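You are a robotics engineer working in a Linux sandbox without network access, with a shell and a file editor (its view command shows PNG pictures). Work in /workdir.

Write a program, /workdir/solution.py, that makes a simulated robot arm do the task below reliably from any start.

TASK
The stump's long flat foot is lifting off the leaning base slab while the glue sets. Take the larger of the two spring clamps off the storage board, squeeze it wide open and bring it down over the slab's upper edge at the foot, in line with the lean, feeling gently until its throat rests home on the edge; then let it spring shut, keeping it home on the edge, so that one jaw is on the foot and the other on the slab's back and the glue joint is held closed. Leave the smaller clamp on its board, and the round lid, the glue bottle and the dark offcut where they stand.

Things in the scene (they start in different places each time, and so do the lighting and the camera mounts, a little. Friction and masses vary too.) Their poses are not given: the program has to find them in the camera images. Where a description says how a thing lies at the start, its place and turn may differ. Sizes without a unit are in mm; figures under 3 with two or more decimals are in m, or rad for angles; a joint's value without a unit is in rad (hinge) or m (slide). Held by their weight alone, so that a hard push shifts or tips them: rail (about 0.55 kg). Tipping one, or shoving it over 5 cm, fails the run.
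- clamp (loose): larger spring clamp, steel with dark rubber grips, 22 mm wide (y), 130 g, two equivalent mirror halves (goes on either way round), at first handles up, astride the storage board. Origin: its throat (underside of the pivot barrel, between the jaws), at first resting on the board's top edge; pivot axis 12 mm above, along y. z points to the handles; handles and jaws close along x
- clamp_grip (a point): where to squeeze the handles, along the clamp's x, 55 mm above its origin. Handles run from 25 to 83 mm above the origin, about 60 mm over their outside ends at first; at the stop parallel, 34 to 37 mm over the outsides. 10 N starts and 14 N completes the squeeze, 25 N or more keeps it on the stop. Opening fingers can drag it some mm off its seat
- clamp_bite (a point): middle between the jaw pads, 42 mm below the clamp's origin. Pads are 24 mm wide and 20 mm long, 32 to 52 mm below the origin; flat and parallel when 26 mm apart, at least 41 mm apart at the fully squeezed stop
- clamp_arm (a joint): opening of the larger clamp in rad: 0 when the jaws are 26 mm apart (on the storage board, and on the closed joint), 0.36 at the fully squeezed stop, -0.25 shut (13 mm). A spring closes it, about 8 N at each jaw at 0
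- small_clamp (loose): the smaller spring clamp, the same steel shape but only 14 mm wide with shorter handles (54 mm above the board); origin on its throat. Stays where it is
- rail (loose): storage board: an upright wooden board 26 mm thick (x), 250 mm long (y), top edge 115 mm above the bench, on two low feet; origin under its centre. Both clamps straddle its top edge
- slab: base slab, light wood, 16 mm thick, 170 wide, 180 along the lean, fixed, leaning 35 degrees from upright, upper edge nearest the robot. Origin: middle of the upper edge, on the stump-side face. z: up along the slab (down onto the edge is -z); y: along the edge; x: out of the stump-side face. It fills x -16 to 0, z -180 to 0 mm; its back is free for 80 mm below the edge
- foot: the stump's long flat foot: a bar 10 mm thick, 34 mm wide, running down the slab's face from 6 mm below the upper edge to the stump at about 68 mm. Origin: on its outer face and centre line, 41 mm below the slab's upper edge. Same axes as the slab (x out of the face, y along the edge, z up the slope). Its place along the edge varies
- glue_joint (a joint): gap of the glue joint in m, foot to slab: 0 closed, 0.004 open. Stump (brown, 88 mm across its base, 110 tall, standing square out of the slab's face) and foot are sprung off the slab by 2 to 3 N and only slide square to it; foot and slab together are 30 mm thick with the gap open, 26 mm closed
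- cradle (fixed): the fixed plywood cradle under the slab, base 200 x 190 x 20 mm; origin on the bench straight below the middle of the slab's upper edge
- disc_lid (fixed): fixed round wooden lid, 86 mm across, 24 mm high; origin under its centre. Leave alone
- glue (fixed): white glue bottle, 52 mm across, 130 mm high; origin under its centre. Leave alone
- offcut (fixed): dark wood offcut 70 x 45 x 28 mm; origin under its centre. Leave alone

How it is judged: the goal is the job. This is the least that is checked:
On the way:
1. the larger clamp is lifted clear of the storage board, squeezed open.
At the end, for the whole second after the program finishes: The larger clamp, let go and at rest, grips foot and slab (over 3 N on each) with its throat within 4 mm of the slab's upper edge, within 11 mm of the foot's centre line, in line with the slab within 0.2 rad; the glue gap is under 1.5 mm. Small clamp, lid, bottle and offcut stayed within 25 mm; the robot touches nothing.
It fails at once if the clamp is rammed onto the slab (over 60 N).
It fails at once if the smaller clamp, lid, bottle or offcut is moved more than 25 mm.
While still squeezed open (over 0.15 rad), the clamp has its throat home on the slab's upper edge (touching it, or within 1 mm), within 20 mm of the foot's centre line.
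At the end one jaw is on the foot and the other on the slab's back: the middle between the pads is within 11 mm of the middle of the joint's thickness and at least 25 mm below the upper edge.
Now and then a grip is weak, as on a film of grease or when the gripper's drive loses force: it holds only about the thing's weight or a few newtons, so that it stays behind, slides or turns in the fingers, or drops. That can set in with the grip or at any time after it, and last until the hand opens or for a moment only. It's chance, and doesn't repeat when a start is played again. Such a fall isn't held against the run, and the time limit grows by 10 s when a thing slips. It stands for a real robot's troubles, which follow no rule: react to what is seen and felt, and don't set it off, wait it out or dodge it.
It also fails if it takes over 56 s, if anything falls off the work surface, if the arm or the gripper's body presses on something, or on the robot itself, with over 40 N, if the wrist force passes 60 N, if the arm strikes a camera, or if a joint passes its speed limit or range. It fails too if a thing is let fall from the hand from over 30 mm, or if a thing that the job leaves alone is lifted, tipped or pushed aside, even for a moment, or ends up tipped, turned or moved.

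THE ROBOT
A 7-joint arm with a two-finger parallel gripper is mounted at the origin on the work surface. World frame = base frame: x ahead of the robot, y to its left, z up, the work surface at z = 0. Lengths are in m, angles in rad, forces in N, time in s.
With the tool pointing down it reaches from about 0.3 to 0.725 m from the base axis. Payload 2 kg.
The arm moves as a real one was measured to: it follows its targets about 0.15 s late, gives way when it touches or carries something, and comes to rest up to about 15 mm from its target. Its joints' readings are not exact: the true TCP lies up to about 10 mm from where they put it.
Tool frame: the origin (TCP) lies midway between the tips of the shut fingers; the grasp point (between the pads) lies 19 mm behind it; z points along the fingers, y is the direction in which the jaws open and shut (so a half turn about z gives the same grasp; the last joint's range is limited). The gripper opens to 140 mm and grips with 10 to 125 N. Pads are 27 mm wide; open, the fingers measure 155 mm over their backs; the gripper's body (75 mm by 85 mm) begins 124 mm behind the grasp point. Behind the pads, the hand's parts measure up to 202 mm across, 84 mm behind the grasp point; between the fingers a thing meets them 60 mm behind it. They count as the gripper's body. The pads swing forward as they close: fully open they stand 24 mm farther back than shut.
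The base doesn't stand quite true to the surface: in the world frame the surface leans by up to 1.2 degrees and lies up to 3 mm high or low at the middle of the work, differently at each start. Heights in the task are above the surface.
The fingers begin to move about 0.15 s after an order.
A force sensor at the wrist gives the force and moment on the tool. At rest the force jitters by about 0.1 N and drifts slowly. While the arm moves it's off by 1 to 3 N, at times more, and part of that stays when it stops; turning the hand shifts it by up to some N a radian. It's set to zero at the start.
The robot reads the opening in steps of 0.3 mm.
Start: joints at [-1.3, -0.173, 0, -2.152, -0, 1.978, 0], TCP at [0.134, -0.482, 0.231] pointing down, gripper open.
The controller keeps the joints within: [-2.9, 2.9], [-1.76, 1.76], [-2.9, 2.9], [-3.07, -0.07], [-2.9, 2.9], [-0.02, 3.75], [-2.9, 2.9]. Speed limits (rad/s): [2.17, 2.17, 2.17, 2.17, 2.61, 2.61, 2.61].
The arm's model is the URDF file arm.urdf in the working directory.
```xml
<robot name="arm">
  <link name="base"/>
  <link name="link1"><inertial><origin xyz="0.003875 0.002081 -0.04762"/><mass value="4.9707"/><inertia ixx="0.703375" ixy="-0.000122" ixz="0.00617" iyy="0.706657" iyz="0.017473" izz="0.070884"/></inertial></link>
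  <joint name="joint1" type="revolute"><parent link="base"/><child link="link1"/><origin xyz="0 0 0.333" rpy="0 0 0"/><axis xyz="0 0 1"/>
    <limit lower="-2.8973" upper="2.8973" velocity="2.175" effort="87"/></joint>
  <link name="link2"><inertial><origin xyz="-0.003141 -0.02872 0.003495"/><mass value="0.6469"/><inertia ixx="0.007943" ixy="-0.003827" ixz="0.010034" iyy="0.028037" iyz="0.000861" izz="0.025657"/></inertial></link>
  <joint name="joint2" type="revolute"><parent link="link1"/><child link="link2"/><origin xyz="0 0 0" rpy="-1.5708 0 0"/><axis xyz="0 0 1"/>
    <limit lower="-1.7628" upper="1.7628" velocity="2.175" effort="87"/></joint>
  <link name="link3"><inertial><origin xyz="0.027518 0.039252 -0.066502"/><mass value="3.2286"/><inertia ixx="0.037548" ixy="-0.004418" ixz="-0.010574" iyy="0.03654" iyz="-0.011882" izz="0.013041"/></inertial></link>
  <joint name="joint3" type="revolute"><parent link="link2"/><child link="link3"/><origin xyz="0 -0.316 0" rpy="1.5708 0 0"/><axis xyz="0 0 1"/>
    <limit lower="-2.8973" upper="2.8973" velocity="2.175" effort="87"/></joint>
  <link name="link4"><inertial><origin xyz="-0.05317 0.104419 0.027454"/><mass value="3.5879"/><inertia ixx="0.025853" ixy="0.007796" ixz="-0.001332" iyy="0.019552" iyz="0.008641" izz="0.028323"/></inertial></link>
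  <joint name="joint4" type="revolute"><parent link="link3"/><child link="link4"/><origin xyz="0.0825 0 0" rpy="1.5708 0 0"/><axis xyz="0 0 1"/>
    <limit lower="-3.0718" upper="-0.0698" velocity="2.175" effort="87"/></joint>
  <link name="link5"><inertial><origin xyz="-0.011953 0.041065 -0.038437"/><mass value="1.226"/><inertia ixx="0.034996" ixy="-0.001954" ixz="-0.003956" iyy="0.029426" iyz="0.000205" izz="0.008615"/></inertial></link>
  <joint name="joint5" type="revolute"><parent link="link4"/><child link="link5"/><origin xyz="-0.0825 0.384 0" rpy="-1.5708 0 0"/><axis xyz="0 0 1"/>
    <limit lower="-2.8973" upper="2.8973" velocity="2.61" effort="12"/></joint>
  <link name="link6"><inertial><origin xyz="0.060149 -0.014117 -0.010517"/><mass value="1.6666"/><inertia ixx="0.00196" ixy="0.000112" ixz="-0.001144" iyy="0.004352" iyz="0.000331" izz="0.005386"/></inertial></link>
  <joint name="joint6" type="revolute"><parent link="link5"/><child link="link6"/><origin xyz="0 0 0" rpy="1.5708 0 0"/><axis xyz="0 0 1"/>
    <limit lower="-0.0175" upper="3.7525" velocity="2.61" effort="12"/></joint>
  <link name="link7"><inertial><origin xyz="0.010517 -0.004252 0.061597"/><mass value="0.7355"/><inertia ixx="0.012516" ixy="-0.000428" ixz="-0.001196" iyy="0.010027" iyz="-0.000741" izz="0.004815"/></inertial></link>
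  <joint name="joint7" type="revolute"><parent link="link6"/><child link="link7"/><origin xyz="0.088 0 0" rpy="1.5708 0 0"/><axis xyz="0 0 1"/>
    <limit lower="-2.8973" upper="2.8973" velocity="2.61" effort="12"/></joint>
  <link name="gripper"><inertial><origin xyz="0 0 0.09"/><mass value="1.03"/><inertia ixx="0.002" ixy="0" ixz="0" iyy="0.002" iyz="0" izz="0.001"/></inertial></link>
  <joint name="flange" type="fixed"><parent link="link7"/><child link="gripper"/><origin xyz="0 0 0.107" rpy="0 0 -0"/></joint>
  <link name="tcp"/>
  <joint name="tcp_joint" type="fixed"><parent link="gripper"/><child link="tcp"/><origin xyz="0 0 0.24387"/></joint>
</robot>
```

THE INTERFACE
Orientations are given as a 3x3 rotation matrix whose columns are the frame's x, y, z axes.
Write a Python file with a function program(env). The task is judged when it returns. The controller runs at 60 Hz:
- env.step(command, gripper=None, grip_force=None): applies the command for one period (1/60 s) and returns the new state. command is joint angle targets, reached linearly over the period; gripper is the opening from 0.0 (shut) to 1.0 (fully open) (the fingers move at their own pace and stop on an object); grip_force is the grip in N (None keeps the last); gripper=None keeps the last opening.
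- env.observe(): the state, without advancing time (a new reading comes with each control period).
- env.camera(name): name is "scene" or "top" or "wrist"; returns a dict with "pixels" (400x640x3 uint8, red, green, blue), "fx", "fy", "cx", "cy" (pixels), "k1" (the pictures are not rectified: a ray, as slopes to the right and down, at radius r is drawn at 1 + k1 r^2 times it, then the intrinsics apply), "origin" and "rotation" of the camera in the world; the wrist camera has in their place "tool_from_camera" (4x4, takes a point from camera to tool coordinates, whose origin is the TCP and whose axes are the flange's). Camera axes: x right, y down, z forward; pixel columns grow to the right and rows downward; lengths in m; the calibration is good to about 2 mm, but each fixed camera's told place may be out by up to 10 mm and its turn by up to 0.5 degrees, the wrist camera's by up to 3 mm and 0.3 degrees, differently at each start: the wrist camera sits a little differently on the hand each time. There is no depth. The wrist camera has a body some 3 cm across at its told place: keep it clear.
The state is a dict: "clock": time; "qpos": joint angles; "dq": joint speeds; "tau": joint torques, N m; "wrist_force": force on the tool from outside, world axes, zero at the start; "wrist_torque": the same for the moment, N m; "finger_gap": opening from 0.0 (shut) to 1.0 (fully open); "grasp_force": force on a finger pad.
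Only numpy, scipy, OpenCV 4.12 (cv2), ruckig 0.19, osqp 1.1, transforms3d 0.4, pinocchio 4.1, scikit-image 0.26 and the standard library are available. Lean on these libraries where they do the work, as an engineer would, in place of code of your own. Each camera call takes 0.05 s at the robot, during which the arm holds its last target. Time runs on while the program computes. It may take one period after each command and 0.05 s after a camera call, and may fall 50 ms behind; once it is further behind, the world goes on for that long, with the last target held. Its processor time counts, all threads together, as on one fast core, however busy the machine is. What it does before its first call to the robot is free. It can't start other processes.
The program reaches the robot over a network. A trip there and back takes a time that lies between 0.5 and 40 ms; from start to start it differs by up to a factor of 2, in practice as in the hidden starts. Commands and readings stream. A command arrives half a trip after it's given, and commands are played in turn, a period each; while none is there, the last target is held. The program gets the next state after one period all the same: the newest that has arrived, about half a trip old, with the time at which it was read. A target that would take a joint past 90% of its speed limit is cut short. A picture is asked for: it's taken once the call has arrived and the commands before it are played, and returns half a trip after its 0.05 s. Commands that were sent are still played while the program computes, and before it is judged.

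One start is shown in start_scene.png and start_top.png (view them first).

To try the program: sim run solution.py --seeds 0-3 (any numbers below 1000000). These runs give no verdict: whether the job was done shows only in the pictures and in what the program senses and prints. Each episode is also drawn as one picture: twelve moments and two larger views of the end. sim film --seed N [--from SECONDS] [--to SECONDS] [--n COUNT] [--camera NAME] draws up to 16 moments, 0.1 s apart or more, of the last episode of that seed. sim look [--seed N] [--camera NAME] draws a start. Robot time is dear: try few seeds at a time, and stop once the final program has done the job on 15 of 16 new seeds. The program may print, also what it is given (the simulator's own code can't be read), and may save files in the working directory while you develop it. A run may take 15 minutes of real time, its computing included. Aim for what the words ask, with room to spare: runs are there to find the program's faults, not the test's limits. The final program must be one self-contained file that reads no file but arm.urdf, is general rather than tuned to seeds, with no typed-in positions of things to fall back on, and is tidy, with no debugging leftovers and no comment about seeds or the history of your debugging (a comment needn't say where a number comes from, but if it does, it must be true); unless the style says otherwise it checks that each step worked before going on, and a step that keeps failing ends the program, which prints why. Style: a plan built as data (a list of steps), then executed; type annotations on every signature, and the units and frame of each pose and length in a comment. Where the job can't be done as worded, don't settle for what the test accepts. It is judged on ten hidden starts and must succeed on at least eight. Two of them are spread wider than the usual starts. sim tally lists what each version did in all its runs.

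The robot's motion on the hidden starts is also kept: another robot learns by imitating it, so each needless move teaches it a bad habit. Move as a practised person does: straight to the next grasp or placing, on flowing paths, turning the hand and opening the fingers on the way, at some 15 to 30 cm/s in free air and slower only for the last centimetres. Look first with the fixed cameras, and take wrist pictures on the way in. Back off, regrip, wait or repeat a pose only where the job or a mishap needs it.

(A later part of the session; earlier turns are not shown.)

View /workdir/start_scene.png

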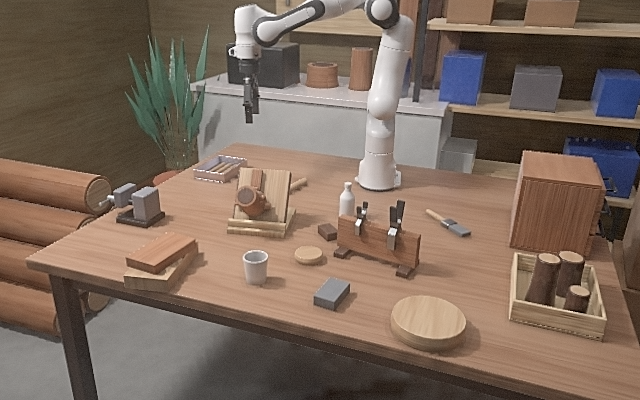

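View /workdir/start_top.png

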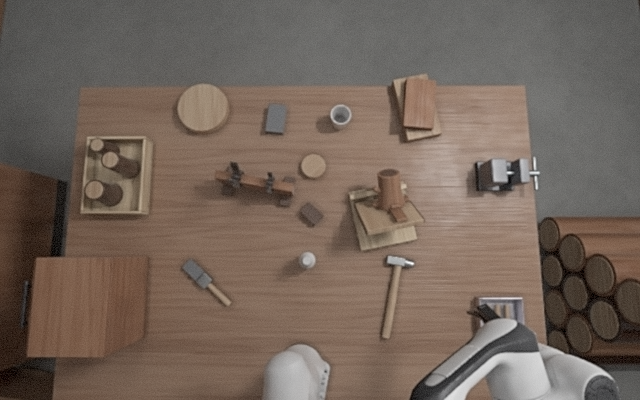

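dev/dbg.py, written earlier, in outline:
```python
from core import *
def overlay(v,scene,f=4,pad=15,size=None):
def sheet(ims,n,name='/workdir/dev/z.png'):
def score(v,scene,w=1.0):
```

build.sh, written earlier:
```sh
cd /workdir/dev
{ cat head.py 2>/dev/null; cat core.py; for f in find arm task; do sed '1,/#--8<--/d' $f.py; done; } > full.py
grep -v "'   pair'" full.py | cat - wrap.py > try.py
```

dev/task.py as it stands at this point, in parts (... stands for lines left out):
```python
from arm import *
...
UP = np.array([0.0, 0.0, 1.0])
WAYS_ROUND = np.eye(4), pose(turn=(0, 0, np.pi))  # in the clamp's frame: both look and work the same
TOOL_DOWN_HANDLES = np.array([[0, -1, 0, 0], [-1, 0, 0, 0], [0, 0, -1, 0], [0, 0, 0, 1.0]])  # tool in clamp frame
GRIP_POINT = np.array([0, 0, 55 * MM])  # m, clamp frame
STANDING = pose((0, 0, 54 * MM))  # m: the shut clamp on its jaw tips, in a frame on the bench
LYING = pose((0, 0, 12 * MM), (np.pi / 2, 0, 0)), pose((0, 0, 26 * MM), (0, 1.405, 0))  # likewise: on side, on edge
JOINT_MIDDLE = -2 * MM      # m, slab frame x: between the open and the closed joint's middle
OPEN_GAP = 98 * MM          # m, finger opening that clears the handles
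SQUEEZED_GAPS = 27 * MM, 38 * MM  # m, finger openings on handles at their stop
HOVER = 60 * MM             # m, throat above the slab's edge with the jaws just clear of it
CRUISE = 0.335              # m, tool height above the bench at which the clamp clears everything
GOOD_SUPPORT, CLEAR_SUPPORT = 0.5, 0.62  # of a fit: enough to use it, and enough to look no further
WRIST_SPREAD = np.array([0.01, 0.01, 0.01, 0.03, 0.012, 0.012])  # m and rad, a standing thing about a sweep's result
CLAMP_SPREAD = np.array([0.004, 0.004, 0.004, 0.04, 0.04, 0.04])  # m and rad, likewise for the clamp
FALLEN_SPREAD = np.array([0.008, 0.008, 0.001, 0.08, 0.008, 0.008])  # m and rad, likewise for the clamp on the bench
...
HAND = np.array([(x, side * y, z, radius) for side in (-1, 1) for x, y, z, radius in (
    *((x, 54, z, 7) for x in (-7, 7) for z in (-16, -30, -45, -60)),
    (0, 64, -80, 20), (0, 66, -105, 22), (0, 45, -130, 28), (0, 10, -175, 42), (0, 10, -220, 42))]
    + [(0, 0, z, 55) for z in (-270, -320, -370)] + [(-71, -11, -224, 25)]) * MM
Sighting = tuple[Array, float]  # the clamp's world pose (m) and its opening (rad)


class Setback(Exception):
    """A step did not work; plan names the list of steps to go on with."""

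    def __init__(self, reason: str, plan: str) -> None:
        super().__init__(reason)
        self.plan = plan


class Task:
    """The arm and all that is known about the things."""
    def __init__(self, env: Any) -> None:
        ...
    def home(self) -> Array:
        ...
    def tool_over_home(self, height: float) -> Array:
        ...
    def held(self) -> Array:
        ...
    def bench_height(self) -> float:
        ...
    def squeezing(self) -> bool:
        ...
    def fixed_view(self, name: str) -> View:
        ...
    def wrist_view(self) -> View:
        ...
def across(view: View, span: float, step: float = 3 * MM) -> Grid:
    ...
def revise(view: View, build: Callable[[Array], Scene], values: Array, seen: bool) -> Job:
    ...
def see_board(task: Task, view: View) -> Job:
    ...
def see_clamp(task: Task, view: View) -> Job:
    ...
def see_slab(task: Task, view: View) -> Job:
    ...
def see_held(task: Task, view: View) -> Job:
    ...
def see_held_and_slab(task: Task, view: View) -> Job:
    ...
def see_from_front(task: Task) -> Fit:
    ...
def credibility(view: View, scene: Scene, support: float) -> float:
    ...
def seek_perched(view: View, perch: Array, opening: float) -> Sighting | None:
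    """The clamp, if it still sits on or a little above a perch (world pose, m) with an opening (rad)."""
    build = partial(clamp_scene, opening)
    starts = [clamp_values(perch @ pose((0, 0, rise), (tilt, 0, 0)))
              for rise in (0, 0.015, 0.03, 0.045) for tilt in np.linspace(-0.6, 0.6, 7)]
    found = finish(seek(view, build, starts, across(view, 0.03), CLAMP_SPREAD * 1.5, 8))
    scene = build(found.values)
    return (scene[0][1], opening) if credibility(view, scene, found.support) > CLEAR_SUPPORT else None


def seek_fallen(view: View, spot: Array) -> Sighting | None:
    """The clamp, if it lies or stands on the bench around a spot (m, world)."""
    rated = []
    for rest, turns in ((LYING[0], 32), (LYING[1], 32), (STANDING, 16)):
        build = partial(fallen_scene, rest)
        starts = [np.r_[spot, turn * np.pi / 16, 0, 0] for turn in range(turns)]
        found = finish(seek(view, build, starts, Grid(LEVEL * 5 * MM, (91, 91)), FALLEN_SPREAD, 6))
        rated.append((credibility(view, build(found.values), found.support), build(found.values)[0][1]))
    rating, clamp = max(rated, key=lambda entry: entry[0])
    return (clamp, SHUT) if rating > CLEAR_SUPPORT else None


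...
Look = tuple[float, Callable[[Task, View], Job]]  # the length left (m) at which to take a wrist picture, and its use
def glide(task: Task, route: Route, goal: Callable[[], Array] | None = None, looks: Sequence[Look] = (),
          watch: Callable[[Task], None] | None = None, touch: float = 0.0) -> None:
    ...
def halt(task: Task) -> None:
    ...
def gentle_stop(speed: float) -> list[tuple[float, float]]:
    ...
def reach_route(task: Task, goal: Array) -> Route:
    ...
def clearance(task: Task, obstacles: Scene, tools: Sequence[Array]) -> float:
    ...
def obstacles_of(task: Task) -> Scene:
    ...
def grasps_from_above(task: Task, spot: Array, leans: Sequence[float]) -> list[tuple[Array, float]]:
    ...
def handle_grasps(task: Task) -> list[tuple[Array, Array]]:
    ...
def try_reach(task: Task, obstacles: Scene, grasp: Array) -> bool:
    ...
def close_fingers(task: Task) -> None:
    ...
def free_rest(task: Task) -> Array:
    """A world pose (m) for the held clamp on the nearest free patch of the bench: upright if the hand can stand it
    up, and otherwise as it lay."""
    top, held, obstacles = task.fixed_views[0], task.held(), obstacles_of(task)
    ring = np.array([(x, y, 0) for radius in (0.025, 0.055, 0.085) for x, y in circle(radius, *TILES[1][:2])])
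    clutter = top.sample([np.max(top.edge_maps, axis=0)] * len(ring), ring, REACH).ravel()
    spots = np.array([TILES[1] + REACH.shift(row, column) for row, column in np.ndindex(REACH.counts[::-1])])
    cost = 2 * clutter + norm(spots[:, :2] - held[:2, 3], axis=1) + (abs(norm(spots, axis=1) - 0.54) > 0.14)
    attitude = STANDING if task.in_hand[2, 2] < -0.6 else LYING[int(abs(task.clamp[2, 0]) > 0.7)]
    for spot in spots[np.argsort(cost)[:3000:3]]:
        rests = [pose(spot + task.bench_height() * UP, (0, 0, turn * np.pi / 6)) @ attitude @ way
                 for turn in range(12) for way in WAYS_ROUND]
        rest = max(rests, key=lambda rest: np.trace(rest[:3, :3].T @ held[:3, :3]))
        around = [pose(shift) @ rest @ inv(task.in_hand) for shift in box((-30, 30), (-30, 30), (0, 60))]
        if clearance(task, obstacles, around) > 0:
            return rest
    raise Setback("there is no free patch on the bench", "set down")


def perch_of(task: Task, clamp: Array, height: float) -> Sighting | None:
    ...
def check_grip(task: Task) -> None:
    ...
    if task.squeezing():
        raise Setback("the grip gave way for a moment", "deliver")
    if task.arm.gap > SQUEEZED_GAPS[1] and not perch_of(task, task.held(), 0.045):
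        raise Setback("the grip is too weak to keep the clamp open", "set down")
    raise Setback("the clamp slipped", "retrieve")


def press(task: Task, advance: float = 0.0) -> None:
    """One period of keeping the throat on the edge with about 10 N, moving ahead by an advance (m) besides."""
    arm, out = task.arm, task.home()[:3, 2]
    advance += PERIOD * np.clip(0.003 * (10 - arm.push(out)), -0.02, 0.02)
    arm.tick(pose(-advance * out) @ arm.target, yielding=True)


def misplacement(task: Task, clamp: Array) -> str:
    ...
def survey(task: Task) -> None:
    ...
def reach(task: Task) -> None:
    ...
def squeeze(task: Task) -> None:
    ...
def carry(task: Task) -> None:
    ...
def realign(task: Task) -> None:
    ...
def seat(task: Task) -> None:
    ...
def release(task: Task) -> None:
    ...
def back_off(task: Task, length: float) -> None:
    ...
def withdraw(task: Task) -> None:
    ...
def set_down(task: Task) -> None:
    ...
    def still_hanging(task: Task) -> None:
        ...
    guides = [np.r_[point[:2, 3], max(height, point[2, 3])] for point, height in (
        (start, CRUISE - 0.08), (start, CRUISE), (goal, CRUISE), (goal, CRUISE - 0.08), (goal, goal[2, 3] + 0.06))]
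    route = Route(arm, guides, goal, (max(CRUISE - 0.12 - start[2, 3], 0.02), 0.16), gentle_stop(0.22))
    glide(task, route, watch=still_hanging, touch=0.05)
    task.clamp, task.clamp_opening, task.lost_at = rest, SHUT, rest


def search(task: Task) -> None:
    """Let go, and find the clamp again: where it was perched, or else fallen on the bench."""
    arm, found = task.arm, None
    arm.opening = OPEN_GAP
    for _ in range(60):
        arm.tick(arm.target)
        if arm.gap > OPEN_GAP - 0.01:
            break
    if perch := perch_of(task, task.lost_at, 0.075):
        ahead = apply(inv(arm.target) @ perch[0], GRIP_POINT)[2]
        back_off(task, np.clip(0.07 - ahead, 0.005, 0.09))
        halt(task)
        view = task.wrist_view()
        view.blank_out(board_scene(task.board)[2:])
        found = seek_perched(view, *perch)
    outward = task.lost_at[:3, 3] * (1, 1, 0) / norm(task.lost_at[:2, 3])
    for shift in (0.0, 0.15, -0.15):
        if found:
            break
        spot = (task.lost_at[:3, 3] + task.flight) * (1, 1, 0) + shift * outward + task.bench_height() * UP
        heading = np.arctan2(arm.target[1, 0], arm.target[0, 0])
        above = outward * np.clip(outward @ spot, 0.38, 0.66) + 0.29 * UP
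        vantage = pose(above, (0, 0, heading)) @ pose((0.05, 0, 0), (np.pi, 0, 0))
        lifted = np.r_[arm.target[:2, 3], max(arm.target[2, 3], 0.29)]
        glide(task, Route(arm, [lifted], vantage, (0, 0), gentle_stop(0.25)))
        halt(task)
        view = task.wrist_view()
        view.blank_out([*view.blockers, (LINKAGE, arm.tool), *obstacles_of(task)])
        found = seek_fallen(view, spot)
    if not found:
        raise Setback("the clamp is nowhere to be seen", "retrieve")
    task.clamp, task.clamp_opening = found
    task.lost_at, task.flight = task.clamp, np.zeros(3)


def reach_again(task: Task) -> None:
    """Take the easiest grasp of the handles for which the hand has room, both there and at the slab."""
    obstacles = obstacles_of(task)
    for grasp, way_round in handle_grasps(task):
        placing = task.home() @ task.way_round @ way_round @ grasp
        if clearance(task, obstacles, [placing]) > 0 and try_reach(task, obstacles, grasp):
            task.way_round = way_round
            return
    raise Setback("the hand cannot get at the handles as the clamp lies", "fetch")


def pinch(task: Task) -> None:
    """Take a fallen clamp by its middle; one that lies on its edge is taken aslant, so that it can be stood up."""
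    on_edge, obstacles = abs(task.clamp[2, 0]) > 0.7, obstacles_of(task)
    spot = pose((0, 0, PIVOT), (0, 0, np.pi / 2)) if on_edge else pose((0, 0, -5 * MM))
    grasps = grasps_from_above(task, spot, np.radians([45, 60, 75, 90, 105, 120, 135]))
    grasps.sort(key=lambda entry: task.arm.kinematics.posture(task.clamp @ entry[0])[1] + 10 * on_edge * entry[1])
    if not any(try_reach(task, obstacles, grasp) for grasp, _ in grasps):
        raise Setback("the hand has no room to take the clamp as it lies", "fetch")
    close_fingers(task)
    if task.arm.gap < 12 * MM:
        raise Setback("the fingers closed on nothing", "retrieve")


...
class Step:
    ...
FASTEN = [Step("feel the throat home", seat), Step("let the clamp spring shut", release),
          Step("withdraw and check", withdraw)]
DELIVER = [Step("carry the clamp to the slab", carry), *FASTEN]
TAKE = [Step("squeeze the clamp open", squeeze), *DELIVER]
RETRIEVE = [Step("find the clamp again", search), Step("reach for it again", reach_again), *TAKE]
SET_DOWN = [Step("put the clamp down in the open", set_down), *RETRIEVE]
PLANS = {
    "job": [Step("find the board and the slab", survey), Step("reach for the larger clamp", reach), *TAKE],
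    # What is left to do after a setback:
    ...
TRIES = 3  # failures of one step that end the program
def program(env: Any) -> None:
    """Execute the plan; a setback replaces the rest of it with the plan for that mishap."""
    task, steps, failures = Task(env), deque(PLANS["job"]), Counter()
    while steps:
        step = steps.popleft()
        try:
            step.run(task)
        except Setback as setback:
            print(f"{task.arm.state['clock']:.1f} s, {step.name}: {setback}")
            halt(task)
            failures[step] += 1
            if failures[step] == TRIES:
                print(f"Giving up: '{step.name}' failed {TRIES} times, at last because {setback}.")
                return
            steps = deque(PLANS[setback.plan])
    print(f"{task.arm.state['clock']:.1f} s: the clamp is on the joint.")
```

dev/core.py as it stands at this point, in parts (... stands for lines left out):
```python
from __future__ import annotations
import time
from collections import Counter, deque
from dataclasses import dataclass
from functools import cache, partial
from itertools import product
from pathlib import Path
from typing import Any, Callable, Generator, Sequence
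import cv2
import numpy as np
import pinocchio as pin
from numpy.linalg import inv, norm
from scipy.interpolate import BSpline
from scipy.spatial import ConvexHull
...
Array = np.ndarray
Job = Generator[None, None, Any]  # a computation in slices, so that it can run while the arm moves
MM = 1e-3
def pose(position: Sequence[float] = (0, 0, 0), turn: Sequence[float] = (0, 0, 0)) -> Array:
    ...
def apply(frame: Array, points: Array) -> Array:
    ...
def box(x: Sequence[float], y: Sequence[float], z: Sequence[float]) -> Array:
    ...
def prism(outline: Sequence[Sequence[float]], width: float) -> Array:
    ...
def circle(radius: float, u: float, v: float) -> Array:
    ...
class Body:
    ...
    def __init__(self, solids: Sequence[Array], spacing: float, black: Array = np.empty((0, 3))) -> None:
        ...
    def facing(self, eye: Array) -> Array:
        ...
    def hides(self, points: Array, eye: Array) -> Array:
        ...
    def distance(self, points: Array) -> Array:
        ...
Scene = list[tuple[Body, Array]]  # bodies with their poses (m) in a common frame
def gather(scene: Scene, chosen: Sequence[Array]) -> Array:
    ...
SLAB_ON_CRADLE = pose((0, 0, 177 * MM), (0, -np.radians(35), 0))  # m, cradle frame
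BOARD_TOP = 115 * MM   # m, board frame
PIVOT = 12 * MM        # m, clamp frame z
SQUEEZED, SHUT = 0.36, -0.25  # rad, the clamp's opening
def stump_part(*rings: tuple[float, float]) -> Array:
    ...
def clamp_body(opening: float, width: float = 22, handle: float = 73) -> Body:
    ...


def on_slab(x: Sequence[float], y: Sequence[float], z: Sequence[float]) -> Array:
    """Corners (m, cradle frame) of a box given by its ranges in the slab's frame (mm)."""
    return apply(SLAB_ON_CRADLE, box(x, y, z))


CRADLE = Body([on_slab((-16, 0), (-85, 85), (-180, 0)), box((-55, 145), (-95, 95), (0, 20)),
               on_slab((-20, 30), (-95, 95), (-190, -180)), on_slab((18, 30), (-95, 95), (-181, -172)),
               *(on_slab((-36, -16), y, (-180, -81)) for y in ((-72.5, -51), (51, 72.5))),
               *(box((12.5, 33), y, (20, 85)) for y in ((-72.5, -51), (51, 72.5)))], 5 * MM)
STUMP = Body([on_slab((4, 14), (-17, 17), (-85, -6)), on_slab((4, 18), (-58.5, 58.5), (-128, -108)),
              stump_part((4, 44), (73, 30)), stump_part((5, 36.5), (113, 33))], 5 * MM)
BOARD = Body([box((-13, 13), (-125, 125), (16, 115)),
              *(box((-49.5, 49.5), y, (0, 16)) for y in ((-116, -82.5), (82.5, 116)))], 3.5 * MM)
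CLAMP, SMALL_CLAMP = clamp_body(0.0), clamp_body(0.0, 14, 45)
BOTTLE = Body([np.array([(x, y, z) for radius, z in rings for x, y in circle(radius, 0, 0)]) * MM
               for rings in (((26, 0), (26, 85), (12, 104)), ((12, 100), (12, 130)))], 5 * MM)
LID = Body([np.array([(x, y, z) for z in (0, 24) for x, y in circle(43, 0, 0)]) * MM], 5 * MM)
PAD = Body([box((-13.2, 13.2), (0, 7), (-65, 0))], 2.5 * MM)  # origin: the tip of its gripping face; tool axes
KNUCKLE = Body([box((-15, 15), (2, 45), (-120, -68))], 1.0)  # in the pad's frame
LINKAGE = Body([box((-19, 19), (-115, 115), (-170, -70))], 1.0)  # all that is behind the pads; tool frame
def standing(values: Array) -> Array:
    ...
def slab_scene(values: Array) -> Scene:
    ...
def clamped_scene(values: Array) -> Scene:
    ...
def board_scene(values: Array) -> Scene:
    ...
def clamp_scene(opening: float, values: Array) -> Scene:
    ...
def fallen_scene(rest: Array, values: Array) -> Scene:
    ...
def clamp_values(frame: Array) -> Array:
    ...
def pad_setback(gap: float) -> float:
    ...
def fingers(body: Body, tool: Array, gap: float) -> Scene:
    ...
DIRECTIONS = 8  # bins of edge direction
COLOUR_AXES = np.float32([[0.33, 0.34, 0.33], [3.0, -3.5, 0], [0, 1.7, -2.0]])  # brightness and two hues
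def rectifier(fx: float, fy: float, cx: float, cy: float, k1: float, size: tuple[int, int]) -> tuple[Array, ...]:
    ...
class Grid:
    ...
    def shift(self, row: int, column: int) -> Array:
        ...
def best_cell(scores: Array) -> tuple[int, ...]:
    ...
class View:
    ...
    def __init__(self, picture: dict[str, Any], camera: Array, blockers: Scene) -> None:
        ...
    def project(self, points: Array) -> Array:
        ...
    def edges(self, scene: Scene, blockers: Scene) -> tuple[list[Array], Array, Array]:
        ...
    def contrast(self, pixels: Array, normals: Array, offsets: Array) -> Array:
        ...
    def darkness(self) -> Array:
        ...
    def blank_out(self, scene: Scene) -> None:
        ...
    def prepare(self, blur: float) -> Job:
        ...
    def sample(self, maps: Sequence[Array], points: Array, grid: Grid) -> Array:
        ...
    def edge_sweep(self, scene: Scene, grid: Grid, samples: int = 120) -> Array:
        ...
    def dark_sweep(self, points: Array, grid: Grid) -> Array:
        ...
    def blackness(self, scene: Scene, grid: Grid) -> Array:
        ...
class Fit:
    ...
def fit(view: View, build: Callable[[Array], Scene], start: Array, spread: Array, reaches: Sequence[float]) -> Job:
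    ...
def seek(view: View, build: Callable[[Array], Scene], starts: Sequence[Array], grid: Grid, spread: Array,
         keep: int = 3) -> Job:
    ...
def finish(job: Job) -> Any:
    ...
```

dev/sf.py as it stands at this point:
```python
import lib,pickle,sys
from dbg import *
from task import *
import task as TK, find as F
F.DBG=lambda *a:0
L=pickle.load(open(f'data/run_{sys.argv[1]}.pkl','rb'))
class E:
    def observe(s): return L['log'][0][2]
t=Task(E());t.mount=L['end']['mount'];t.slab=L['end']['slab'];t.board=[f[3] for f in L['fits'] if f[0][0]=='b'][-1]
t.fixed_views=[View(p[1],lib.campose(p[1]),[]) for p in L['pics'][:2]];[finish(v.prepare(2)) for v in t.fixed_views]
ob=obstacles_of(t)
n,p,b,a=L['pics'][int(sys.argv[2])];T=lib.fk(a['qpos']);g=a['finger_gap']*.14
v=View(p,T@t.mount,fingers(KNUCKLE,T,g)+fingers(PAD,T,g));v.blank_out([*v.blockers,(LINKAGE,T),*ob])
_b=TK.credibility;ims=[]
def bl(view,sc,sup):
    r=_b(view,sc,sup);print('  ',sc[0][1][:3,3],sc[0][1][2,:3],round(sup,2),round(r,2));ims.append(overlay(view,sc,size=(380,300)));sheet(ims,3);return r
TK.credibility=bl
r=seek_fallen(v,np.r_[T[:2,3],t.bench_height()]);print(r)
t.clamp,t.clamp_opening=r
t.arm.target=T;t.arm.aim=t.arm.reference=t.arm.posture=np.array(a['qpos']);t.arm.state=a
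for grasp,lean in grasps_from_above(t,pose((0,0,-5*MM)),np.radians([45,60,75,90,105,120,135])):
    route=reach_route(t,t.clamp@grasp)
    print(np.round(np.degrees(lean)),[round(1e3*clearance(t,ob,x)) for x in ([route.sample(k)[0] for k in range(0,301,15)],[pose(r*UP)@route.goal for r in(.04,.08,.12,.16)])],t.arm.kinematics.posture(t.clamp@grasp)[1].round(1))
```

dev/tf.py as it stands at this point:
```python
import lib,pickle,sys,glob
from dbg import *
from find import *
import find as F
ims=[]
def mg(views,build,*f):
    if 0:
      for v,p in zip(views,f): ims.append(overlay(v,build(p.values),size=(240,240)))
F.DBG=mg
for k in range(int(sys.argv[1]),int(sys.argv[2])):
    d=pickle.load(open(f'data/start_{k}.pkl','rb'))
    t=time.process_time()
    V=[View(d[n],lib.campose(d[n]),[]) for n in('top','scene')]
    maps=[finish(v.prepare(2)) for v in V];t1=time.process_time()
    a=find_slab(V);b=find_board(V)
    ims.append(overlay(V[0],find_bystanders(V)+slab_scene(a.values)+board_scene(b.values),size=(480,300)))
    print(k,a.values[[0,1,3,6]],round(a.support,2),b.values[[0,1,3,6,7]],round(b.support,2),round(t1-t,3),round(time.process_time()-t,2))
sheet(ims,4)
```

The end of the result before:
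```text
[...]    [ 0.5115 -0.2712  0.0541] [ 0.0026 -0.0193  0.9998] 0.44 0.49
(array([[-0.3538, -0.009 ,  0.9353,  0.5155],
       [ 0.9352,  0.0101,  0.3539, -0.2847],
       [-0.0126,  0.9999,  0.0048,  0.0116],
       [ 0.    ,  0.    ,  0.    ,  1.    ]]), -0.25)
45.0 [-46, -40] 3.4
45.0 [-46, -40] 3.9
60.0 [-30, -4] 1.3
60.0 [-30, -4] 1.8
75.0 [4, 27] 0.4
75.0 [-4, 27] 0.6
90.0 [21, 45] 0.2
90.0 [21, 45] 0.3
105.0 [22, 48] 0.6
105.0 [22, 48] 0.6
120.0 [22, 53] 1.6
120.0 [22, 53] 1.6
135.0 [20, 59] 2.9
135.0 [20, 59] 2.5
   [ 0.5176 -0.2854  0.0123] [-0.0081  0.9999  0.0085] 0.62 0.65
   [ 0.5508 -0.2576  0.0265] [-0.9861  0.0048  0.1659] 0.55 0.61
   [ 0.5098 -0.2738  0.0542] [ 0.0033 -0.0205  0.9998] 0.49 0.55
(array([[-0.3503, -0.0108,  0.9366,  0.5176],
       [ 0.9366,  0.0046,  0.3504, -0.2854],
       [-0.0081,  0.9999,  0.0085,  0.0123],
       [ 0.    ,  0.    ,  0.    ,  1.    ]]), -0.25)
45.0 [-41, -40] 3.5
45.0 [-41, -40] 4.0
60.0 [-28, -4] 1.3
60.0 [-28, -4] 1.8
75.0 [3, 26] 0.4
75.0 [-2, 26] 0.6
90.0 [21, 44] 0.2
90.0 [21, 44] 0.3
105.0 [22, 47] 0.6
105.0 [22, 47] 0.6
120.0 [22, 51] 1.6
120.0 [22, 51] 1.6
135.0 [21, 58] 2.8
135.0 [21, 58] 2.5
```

```bash
cd /workdir/dev; python - <<'E'
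def rep(a,b):
    global s
    assert s.count(a)>=1,a
    s=s.replace(a,b)
s=open('task.py').read()
rep("for rest, turns in ((LYING[0], 32), (LYING[1], 32), (STANDING, 16)):","for rest, turns, favour in ((LYING[0], 32, 0.05), (LYING[1], 32, 0.0), (STANDING, 16, -0.03)):")
rep("        rated.append((credibility(view, build(found.values), found.support), build(found.values)[0][1]))","        scene = build(found.values)\n        rated.append((credibility(view, scene, found.support) + favour, scene[0][1]))")
open('task.py','w').write(s)
E
sh build.sh; cd ..; sim run dev/try.py --seeds 9
```

```text
seed 9: ran (33.48 s, 6.26 s of it while the program computed)
  peaks (forces smoothed over 0.04 s; joint_speed as a share of its limit): {'wrist_N': 7.76, 'joint_speed': 0.51}
  printed:
       3.83 board_scene 0.69 [0.4872 0.2462 0.0006] d [  7.  -12.5   0.6 -22.6 -21.7   8.5  -1.   -1.6]
       4.45 board_scene 0.69 [0.4853 0.2495 0.    ] d [-1.9  3.3 -0.6  3.3 -5.4 -3.7 -0.2 -0.8]
       5.73 squeeze [ 0.3  0.   0.   1.5 -1.4  0.5] F [-0.  -0.4 -0.8] gap 31.6
       FAULT 7.6333
    8.2 s, carry the clamp to the slab: the clamp slipped
       10.42 fallen 0.30 [ 0.3166 -0.3358 -0.0001] d [1135.9   -0.9   -1.4]
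       10.42 fallen 0.38 [ 0.3437 -0.3475  0.0001] d [4714.4    9.1    2.9]
       10.42 fallen 0.31 [ 0.354  -0.314  -0.0002] d [1609.3    3.5   -6. ]
       12.55 fallen 0.28 [ 0.5507 -0.0482  0.0005] d [2987.6    1.2    2.1]
       12.55 fallen 0.65 [ 0.5539 -0.3299  0.0001] d [1006.1   -7.2    0. ]
       12.55 fallen 0.51 [ 0.5682 -0.3091 -0.0001] d [1020.5  -18.4    0.9]
       15.47 fallen 0.31 [ 0.1762 -0.3044 -0.0001] d [1200.3    3.3   -1.5]
       15.47 fallen 0.32 [ 0.1735 -0.298  -0.0002] d [5964.4  -13.7   -1.6]
       15.47 fallen 0.40 [ 0.5479 -0.0036 -0.0002] d [1049.3  -31.8    0.9]
    15.5 s, find the clamp again: the clamp is nowhere to be seen
       18.30 fallen 0.30 [ 0.3162 -0.3358  0.    ] d [1116.3    2.5   -2.5]
       18.30 fallen 0.38 [ 0.3433 -0.3472 -0.0001] d [4690.7   10.3    0.6]
       18.30 fallen 0.55 [ 0.5888 -0.018  -0.    ] d [1103.6   32.5    1.2]
       20.40 fallen 0.27 [ 0.55   -0.0479  0.0004] d [2974.4    1.5    1.6]
       20.40 fallen 0.67 [ 0.5562 -0.3263  0.0001] d [997.9 -10.5   0.1]
       20.40 fallen 0.51 [ 0.5679 -0.309  -0.0001] d [1029.9  -14.     1.7]
       23.33 fallen 0.30 [ 0.1764 -0.3044 -0.    ] d [1209.2    1.8   -1.3]
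       23.33 fallen 0.32 [ 0.1756 -0.2985 -0.0001] d [5958.4  -12.6    0.2]
       23.33 fallen 0.37 [ 0.5473 -0.0036 -0.0001] d [1021.8  -21.3    0.4]
    23.4 s, find the clamp again: the clamp is nowhere to be seen
       26.14 fallen 0.30 [ 0.3163 -0.3355  0.    ] d [1126.7    1.7   -1.9]
       26.14 fallen 0.39 [ 0.3434 -0.3472 -0.0001] d [4700.9    9.3    0.2]
       26.14 fallen 0.33 [ 0.5546 -0.116   0.    ] d [1943.3   -4.3   -0.3]
       28.21 fallen 0.28 [ 0.5507 -0.0478  0.0004] d [2979.9    0.6    1.6]
       28.21 fallen 0.61 [ 0.5559 -0.3264  0.0001] d [999.1  -7.9   0.6]
       28.21 fallen 0.53 [ 0.5674 -0.31   -0.0001] d [1016.   -18.     5.6]
       31.12 fallen 0.31 [ 0.1759 -0.3041  0.    ] d [1204.2    3.2   -1.8]
       31.12 fallen 0.33 [ 0.1729 -0.298  -0.0002] d [5964.9  -15.4   -3. ]
       31.12 fallen 0.36 [ 0.547  -0.0035 -0.0002] d [1015.7  -18.2   -0. ]
    31.2 s, find the clamp again: the clamp is nowhere to be seen
    Giving up: 'find the clamp again' failed 3 times, at last because the clamp is nowhere to be seen.
    saved 24
seed 9 drawn, picture: /workdir/pics/film_43_9.png
1 run
```

View /workdir/pics/film_43_9.png

```bash
cd /workdir/dev; python - <<'E'
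import pickle
from dbg import *
L=pickle.load(open('data/run_24.pkl','rb'))
sheet([L['pics'][i][1]['pixels'][...,::-1] for i in (5,6,7)],3)
E
```

View /workdir/dev/z.png

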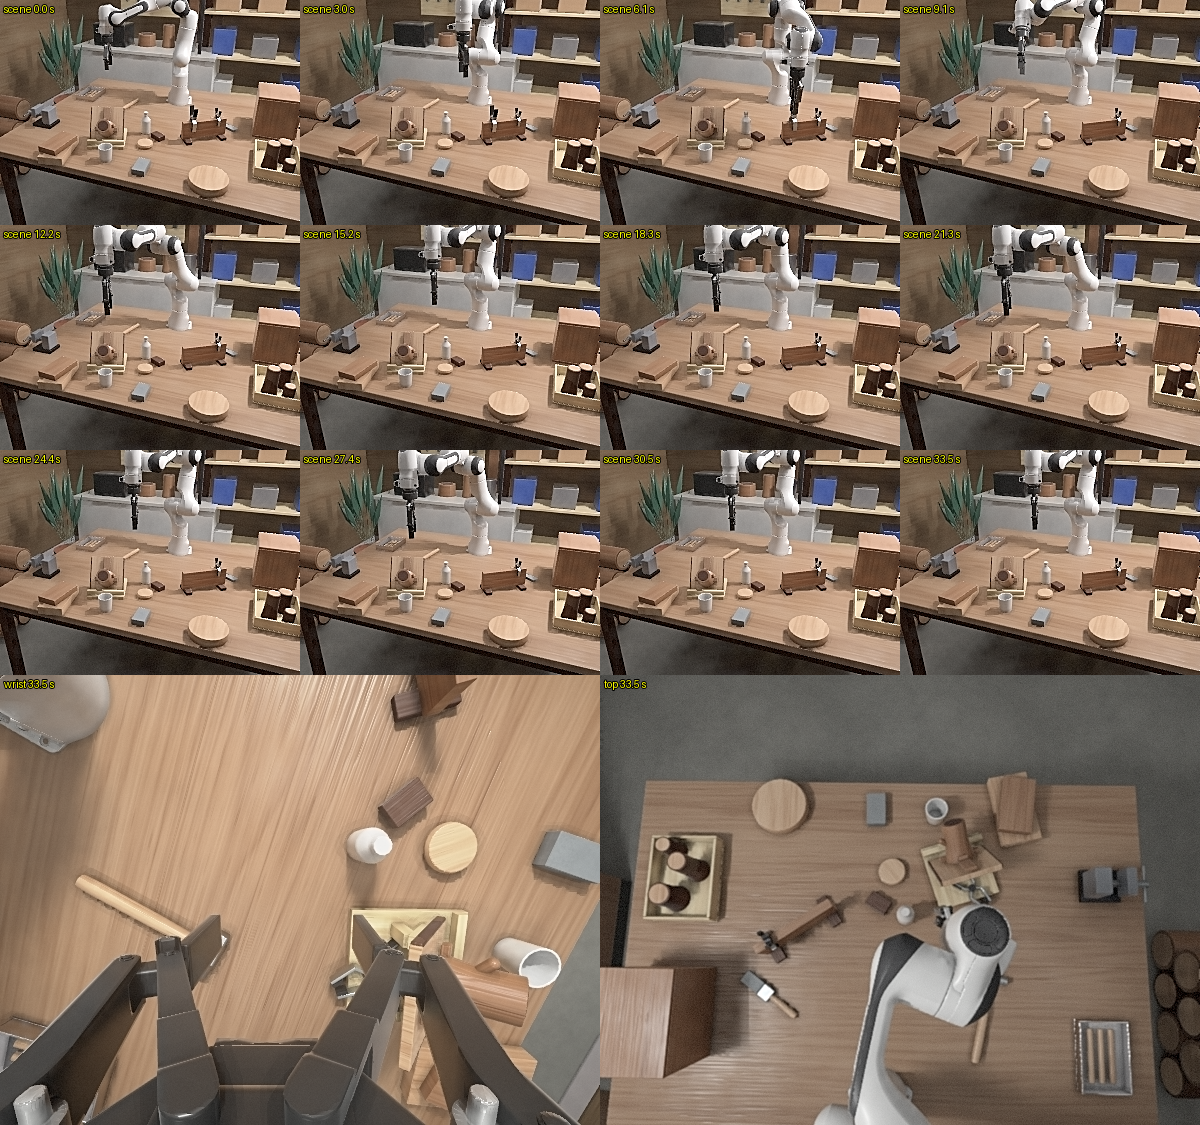

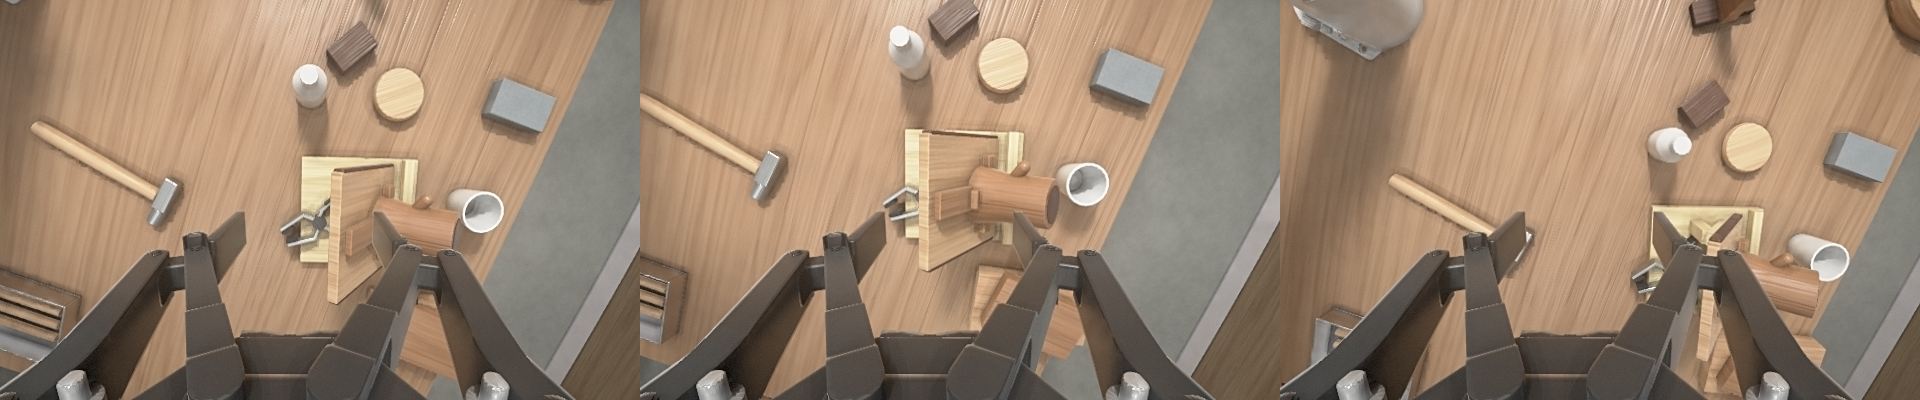

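```bash
cd /workdir/dev; export OMP_NUM_THREADS=1 OPENBLAS_NUM_THREADS=1; python - <<'E'
def rep(a,b):
    global s
    assert s.count(a)>=1,a
    s=s.replace(a,b)
def between(a,b,new):
    global s
    i=s.index(a);j=s.index(b);s=s[:i]+new+s[j:]
s=open('core.py').read()
between("CRADLE = Body(","STUMP = Body(",'''SLAB = Body([on_slab((-16, 0), (-85, 85), (-180, 0)),  # with what holds it up on the cradle's base
             on_slab((-20, 30), (-95, 95), (-190, -180)), on_slab((18, 30), (-95, 95), (-181, -172)),
             *(on_slab((-36, -16), y, (-180, -81)) for y in ((-72.5, -51), (51, 72.5))),
             *(box((12.5, 33), y, (20, 85)) for y in ((-72.5, -51), (51, 72.5)))], 5 * MM)
CRADLE = Body([SLAB.solids[0], box((-55, 145), (-95, 95), (0, 20)), *SLAB.solids[1:]], 5 * MM)
''')
open('core.py','w').write(s)
s=open('task.py').read()
rep('''    """The clamp, if it lies or stands on the bench around a spot (m, world)."""
    rated = []
    for rest, turns, favour in ((LYING[0], 32, 0.05), (LYING[1], 32, 0.0), (STANDING, 16, -0.03)):
''','''    """The clamp, if it lies or stands around a spot (m, world) on the bench, or lies on the cradle's base."""
    rated, on_base = [], pose(20 * MM * UP) @ LYING[0]
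    for rest, turns, favour in ((LYING[0], 32, 0.06), (on_base, 32, 0.04), (LYING[1], 32, 0), (STANDING, 16, -0.03)):
''')
between("def search(","def reach_again(",'''def search(task: Task) -> None:
    """Let go, and find the clamp again: where it was perched, or else fallen."""
    arm, found = task.arm, None
    arm.opening = OPEN_GAP
    for _ in range(60):
        arm.tick(arm.target)
        if arm.gap > OPEN_GAP - 0.01:
            break
    if perch := perch_of(task, task.lost_at, 0.075):
        ahead = apply(inv(arm.target) @ perch[0], GRIP_POINT)[2]
        back_off(task, np.clip(0.07 - ahead, 0.005, 0.09))
        halt(task)
        view = task.wrist_view()
        view.blank_out(board_scene(task.board)[2:])
        found = seek_perched(view, *perch)
    for outward, aside in ((-0.08, 0), (0.1, 0.12), (-0.08, -0.2), (-0.08, 0.2)):
        found = found or look_down(task, outward, aside)
    if not found:
        raise Setback("the clamp is nowhere to be seen", None)
    task.clamp, task.clamp_opening = found
    task.lost_at, task.flight = task.clamp, np.zeros(3)


''')
rep("def press(",'''def look_down(task: Task, outward: float, aside: float) -> Sighting | None:
    """Look for the fallen clamp from above, with the hand out and aside (m) from where it should have landed."""
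    arm, landing = task.arm, task.lost_at[:3, 3] + task.flight
    bearing = pose(task.bench_height() * UP, (0, 0, np.arctan2(landing[1], landing[0])))
    spot = apply(bearing, np.array([norm(landing[:2]) + max(outward, 0), aside, 0]))
    above = apply(bearing, np.array([np.clip(norm(landing[:2]) + outward, 0.36, 0.64), aside, 0.29]))
    vantage = pose(above, (0, 0, np.arctan2(arm.target[1, 0], arm.target[0, 0]))) @ pose((0.05, 0, 0), (np.pi, 0, 0))
    lifted = np.r_[arm.target[:2, 3], max(arm.target[2, 3], 0.29)]
    glide(task, Route(arm, [lifted], vantage, (0, 0), gentle_stop(0.25)))
    halt(task)
    view = task.wrist_view()
    known = [(SLAB if body is CRADLE else body, frame) for body, frame in obstacles_of(task)]
    view.blank_out([*view.blockers, (LINKAGE, arm.tool), *known])
    return seek_fallen(view, spot)


def press(''')
rep('''    """A step did not work; plan names the list of steps to go on with."""

    def __init__(self, reason: str, plan: str) -> None:''','''    """A step did not work; plan names the list of steps to go on with, or is None if nothing is left to try."""

    def __init__(self, reason: str, plan: str | None) -> None:''')
rep('''raise Setback("there is no free patch on the bench", "set down")''','''raise Setback("there is no free patch on the bench", None)''')
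rep('''raise Setback("the hand has no room to take the clamp as it lies", "fetch")''','''raise Setback("the hand has no room to take the clamp as it lies", None)''')
rep('''            if failures[step] == TRIES:
                print(f"Giving up: '{step.name}' failed {TRIES} times, at last because {setback}.")''','''            if setback.plan is None or failures[step] == TRIES:
                print(f"Giving up at '{step.name}', try {failures[step]}: {setback}.")''')
open('task.py','w').write(s)
s=open('sf.py').read()
rep("(LINKAGE,T),*ob])","(LINKAGE,T),*[(SLAB if b is CRADLE else b,f) for b,f in ob]])")
rep("sheet(ims,3)","sheet(ims,4)")
open('sf.py','w').write(s)
E
python sf.py 13 5 | head -4; echo; python sf.py 23 5|head -4; echo;python sf.py 24 6|head -4; echo; python sf.py 24 5
```

View /workdir/dev/z.png

```text
   [0.541  0.0395 0.0152] [0.013  0.9999 0.0015] 0.66 0.72
   [0.5418 0.0413 0.0356] [0.0054 1.     0.001 ] 0.58 0.65
   [ 0.4888 -0.001   0.0297] [-0.9857 -0.0185  0.1675] 0.4 0.47
   [0.5357 0.099  0.0581] [-0.0023  0.0084  1.    ] 0.6 0.63

   [ 0.5155 -0.2846  0.0118] [-0.0137  0.9999  0.0058] 0.62 0.66
   [ 0.5196 -0.2793  0.0311] [-0.0146  0.9998  0.0121] 0.5 0.57
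   [ 0.5528 -0.2543  0.0266] [-0.9857  0.0087  0.1681] 0.53 0.59
   [ 0.5603 -0.2415  0.054 ] [-0.0058 -0.0401  0.9992] 0.51 0.55

   [ 0.552  -0.0476  0.0122] [-0.0006  1.      0.0011] 0.27 0.3
   [ 0.5533 -0.053   0.0326] [-0.0017  1.      0.0021] 0.3 0.33
   [ 0.8419 -0.033   0.027 ] [-0.9857  0.0097  0.1683] 0.3 0.33
   [ 0.8453 -0.1527  0.054 ] [ 0.0011 -0.0234  0.9997] 0.38 0.4

   [ 0.3505 -0.298   0.0122] [0.0032 1.     0.0006] 0.18 0.19
   [ 0.3557 -0.2905  0.0322] [ 0.0029  1.     -0.0007] 0.21 0.22
   [ 0.6013 -0.1777  0.0258] [-0.9851 -0.0492  0.1649] 0.75 0.74
   [ 0.539  -0.2018  0.0538] [-0.001   0.0591  0.9983] 0.5 0.5
(array([[ 0.1721, -0.2983,  0.9388,  0.6013],
       [ 0.003 ,  0.9532,  0.3024, -0.1777],
       [-0.9851, -0.0492,  0.1649,  0.0258],
       [ 0.    ,  0.    ,  0.    ,  1.    ]]), -0.25)
Traceback (most recent call last):
  File "/workdir/dev/sf.py", line 19, in <module>
    t.clamp,t.clamp_opening=r
    ^^^^^^^^^^^^^^^^^^^^^^^
TypeError: cannot unpack non-iterable NoneType object
```

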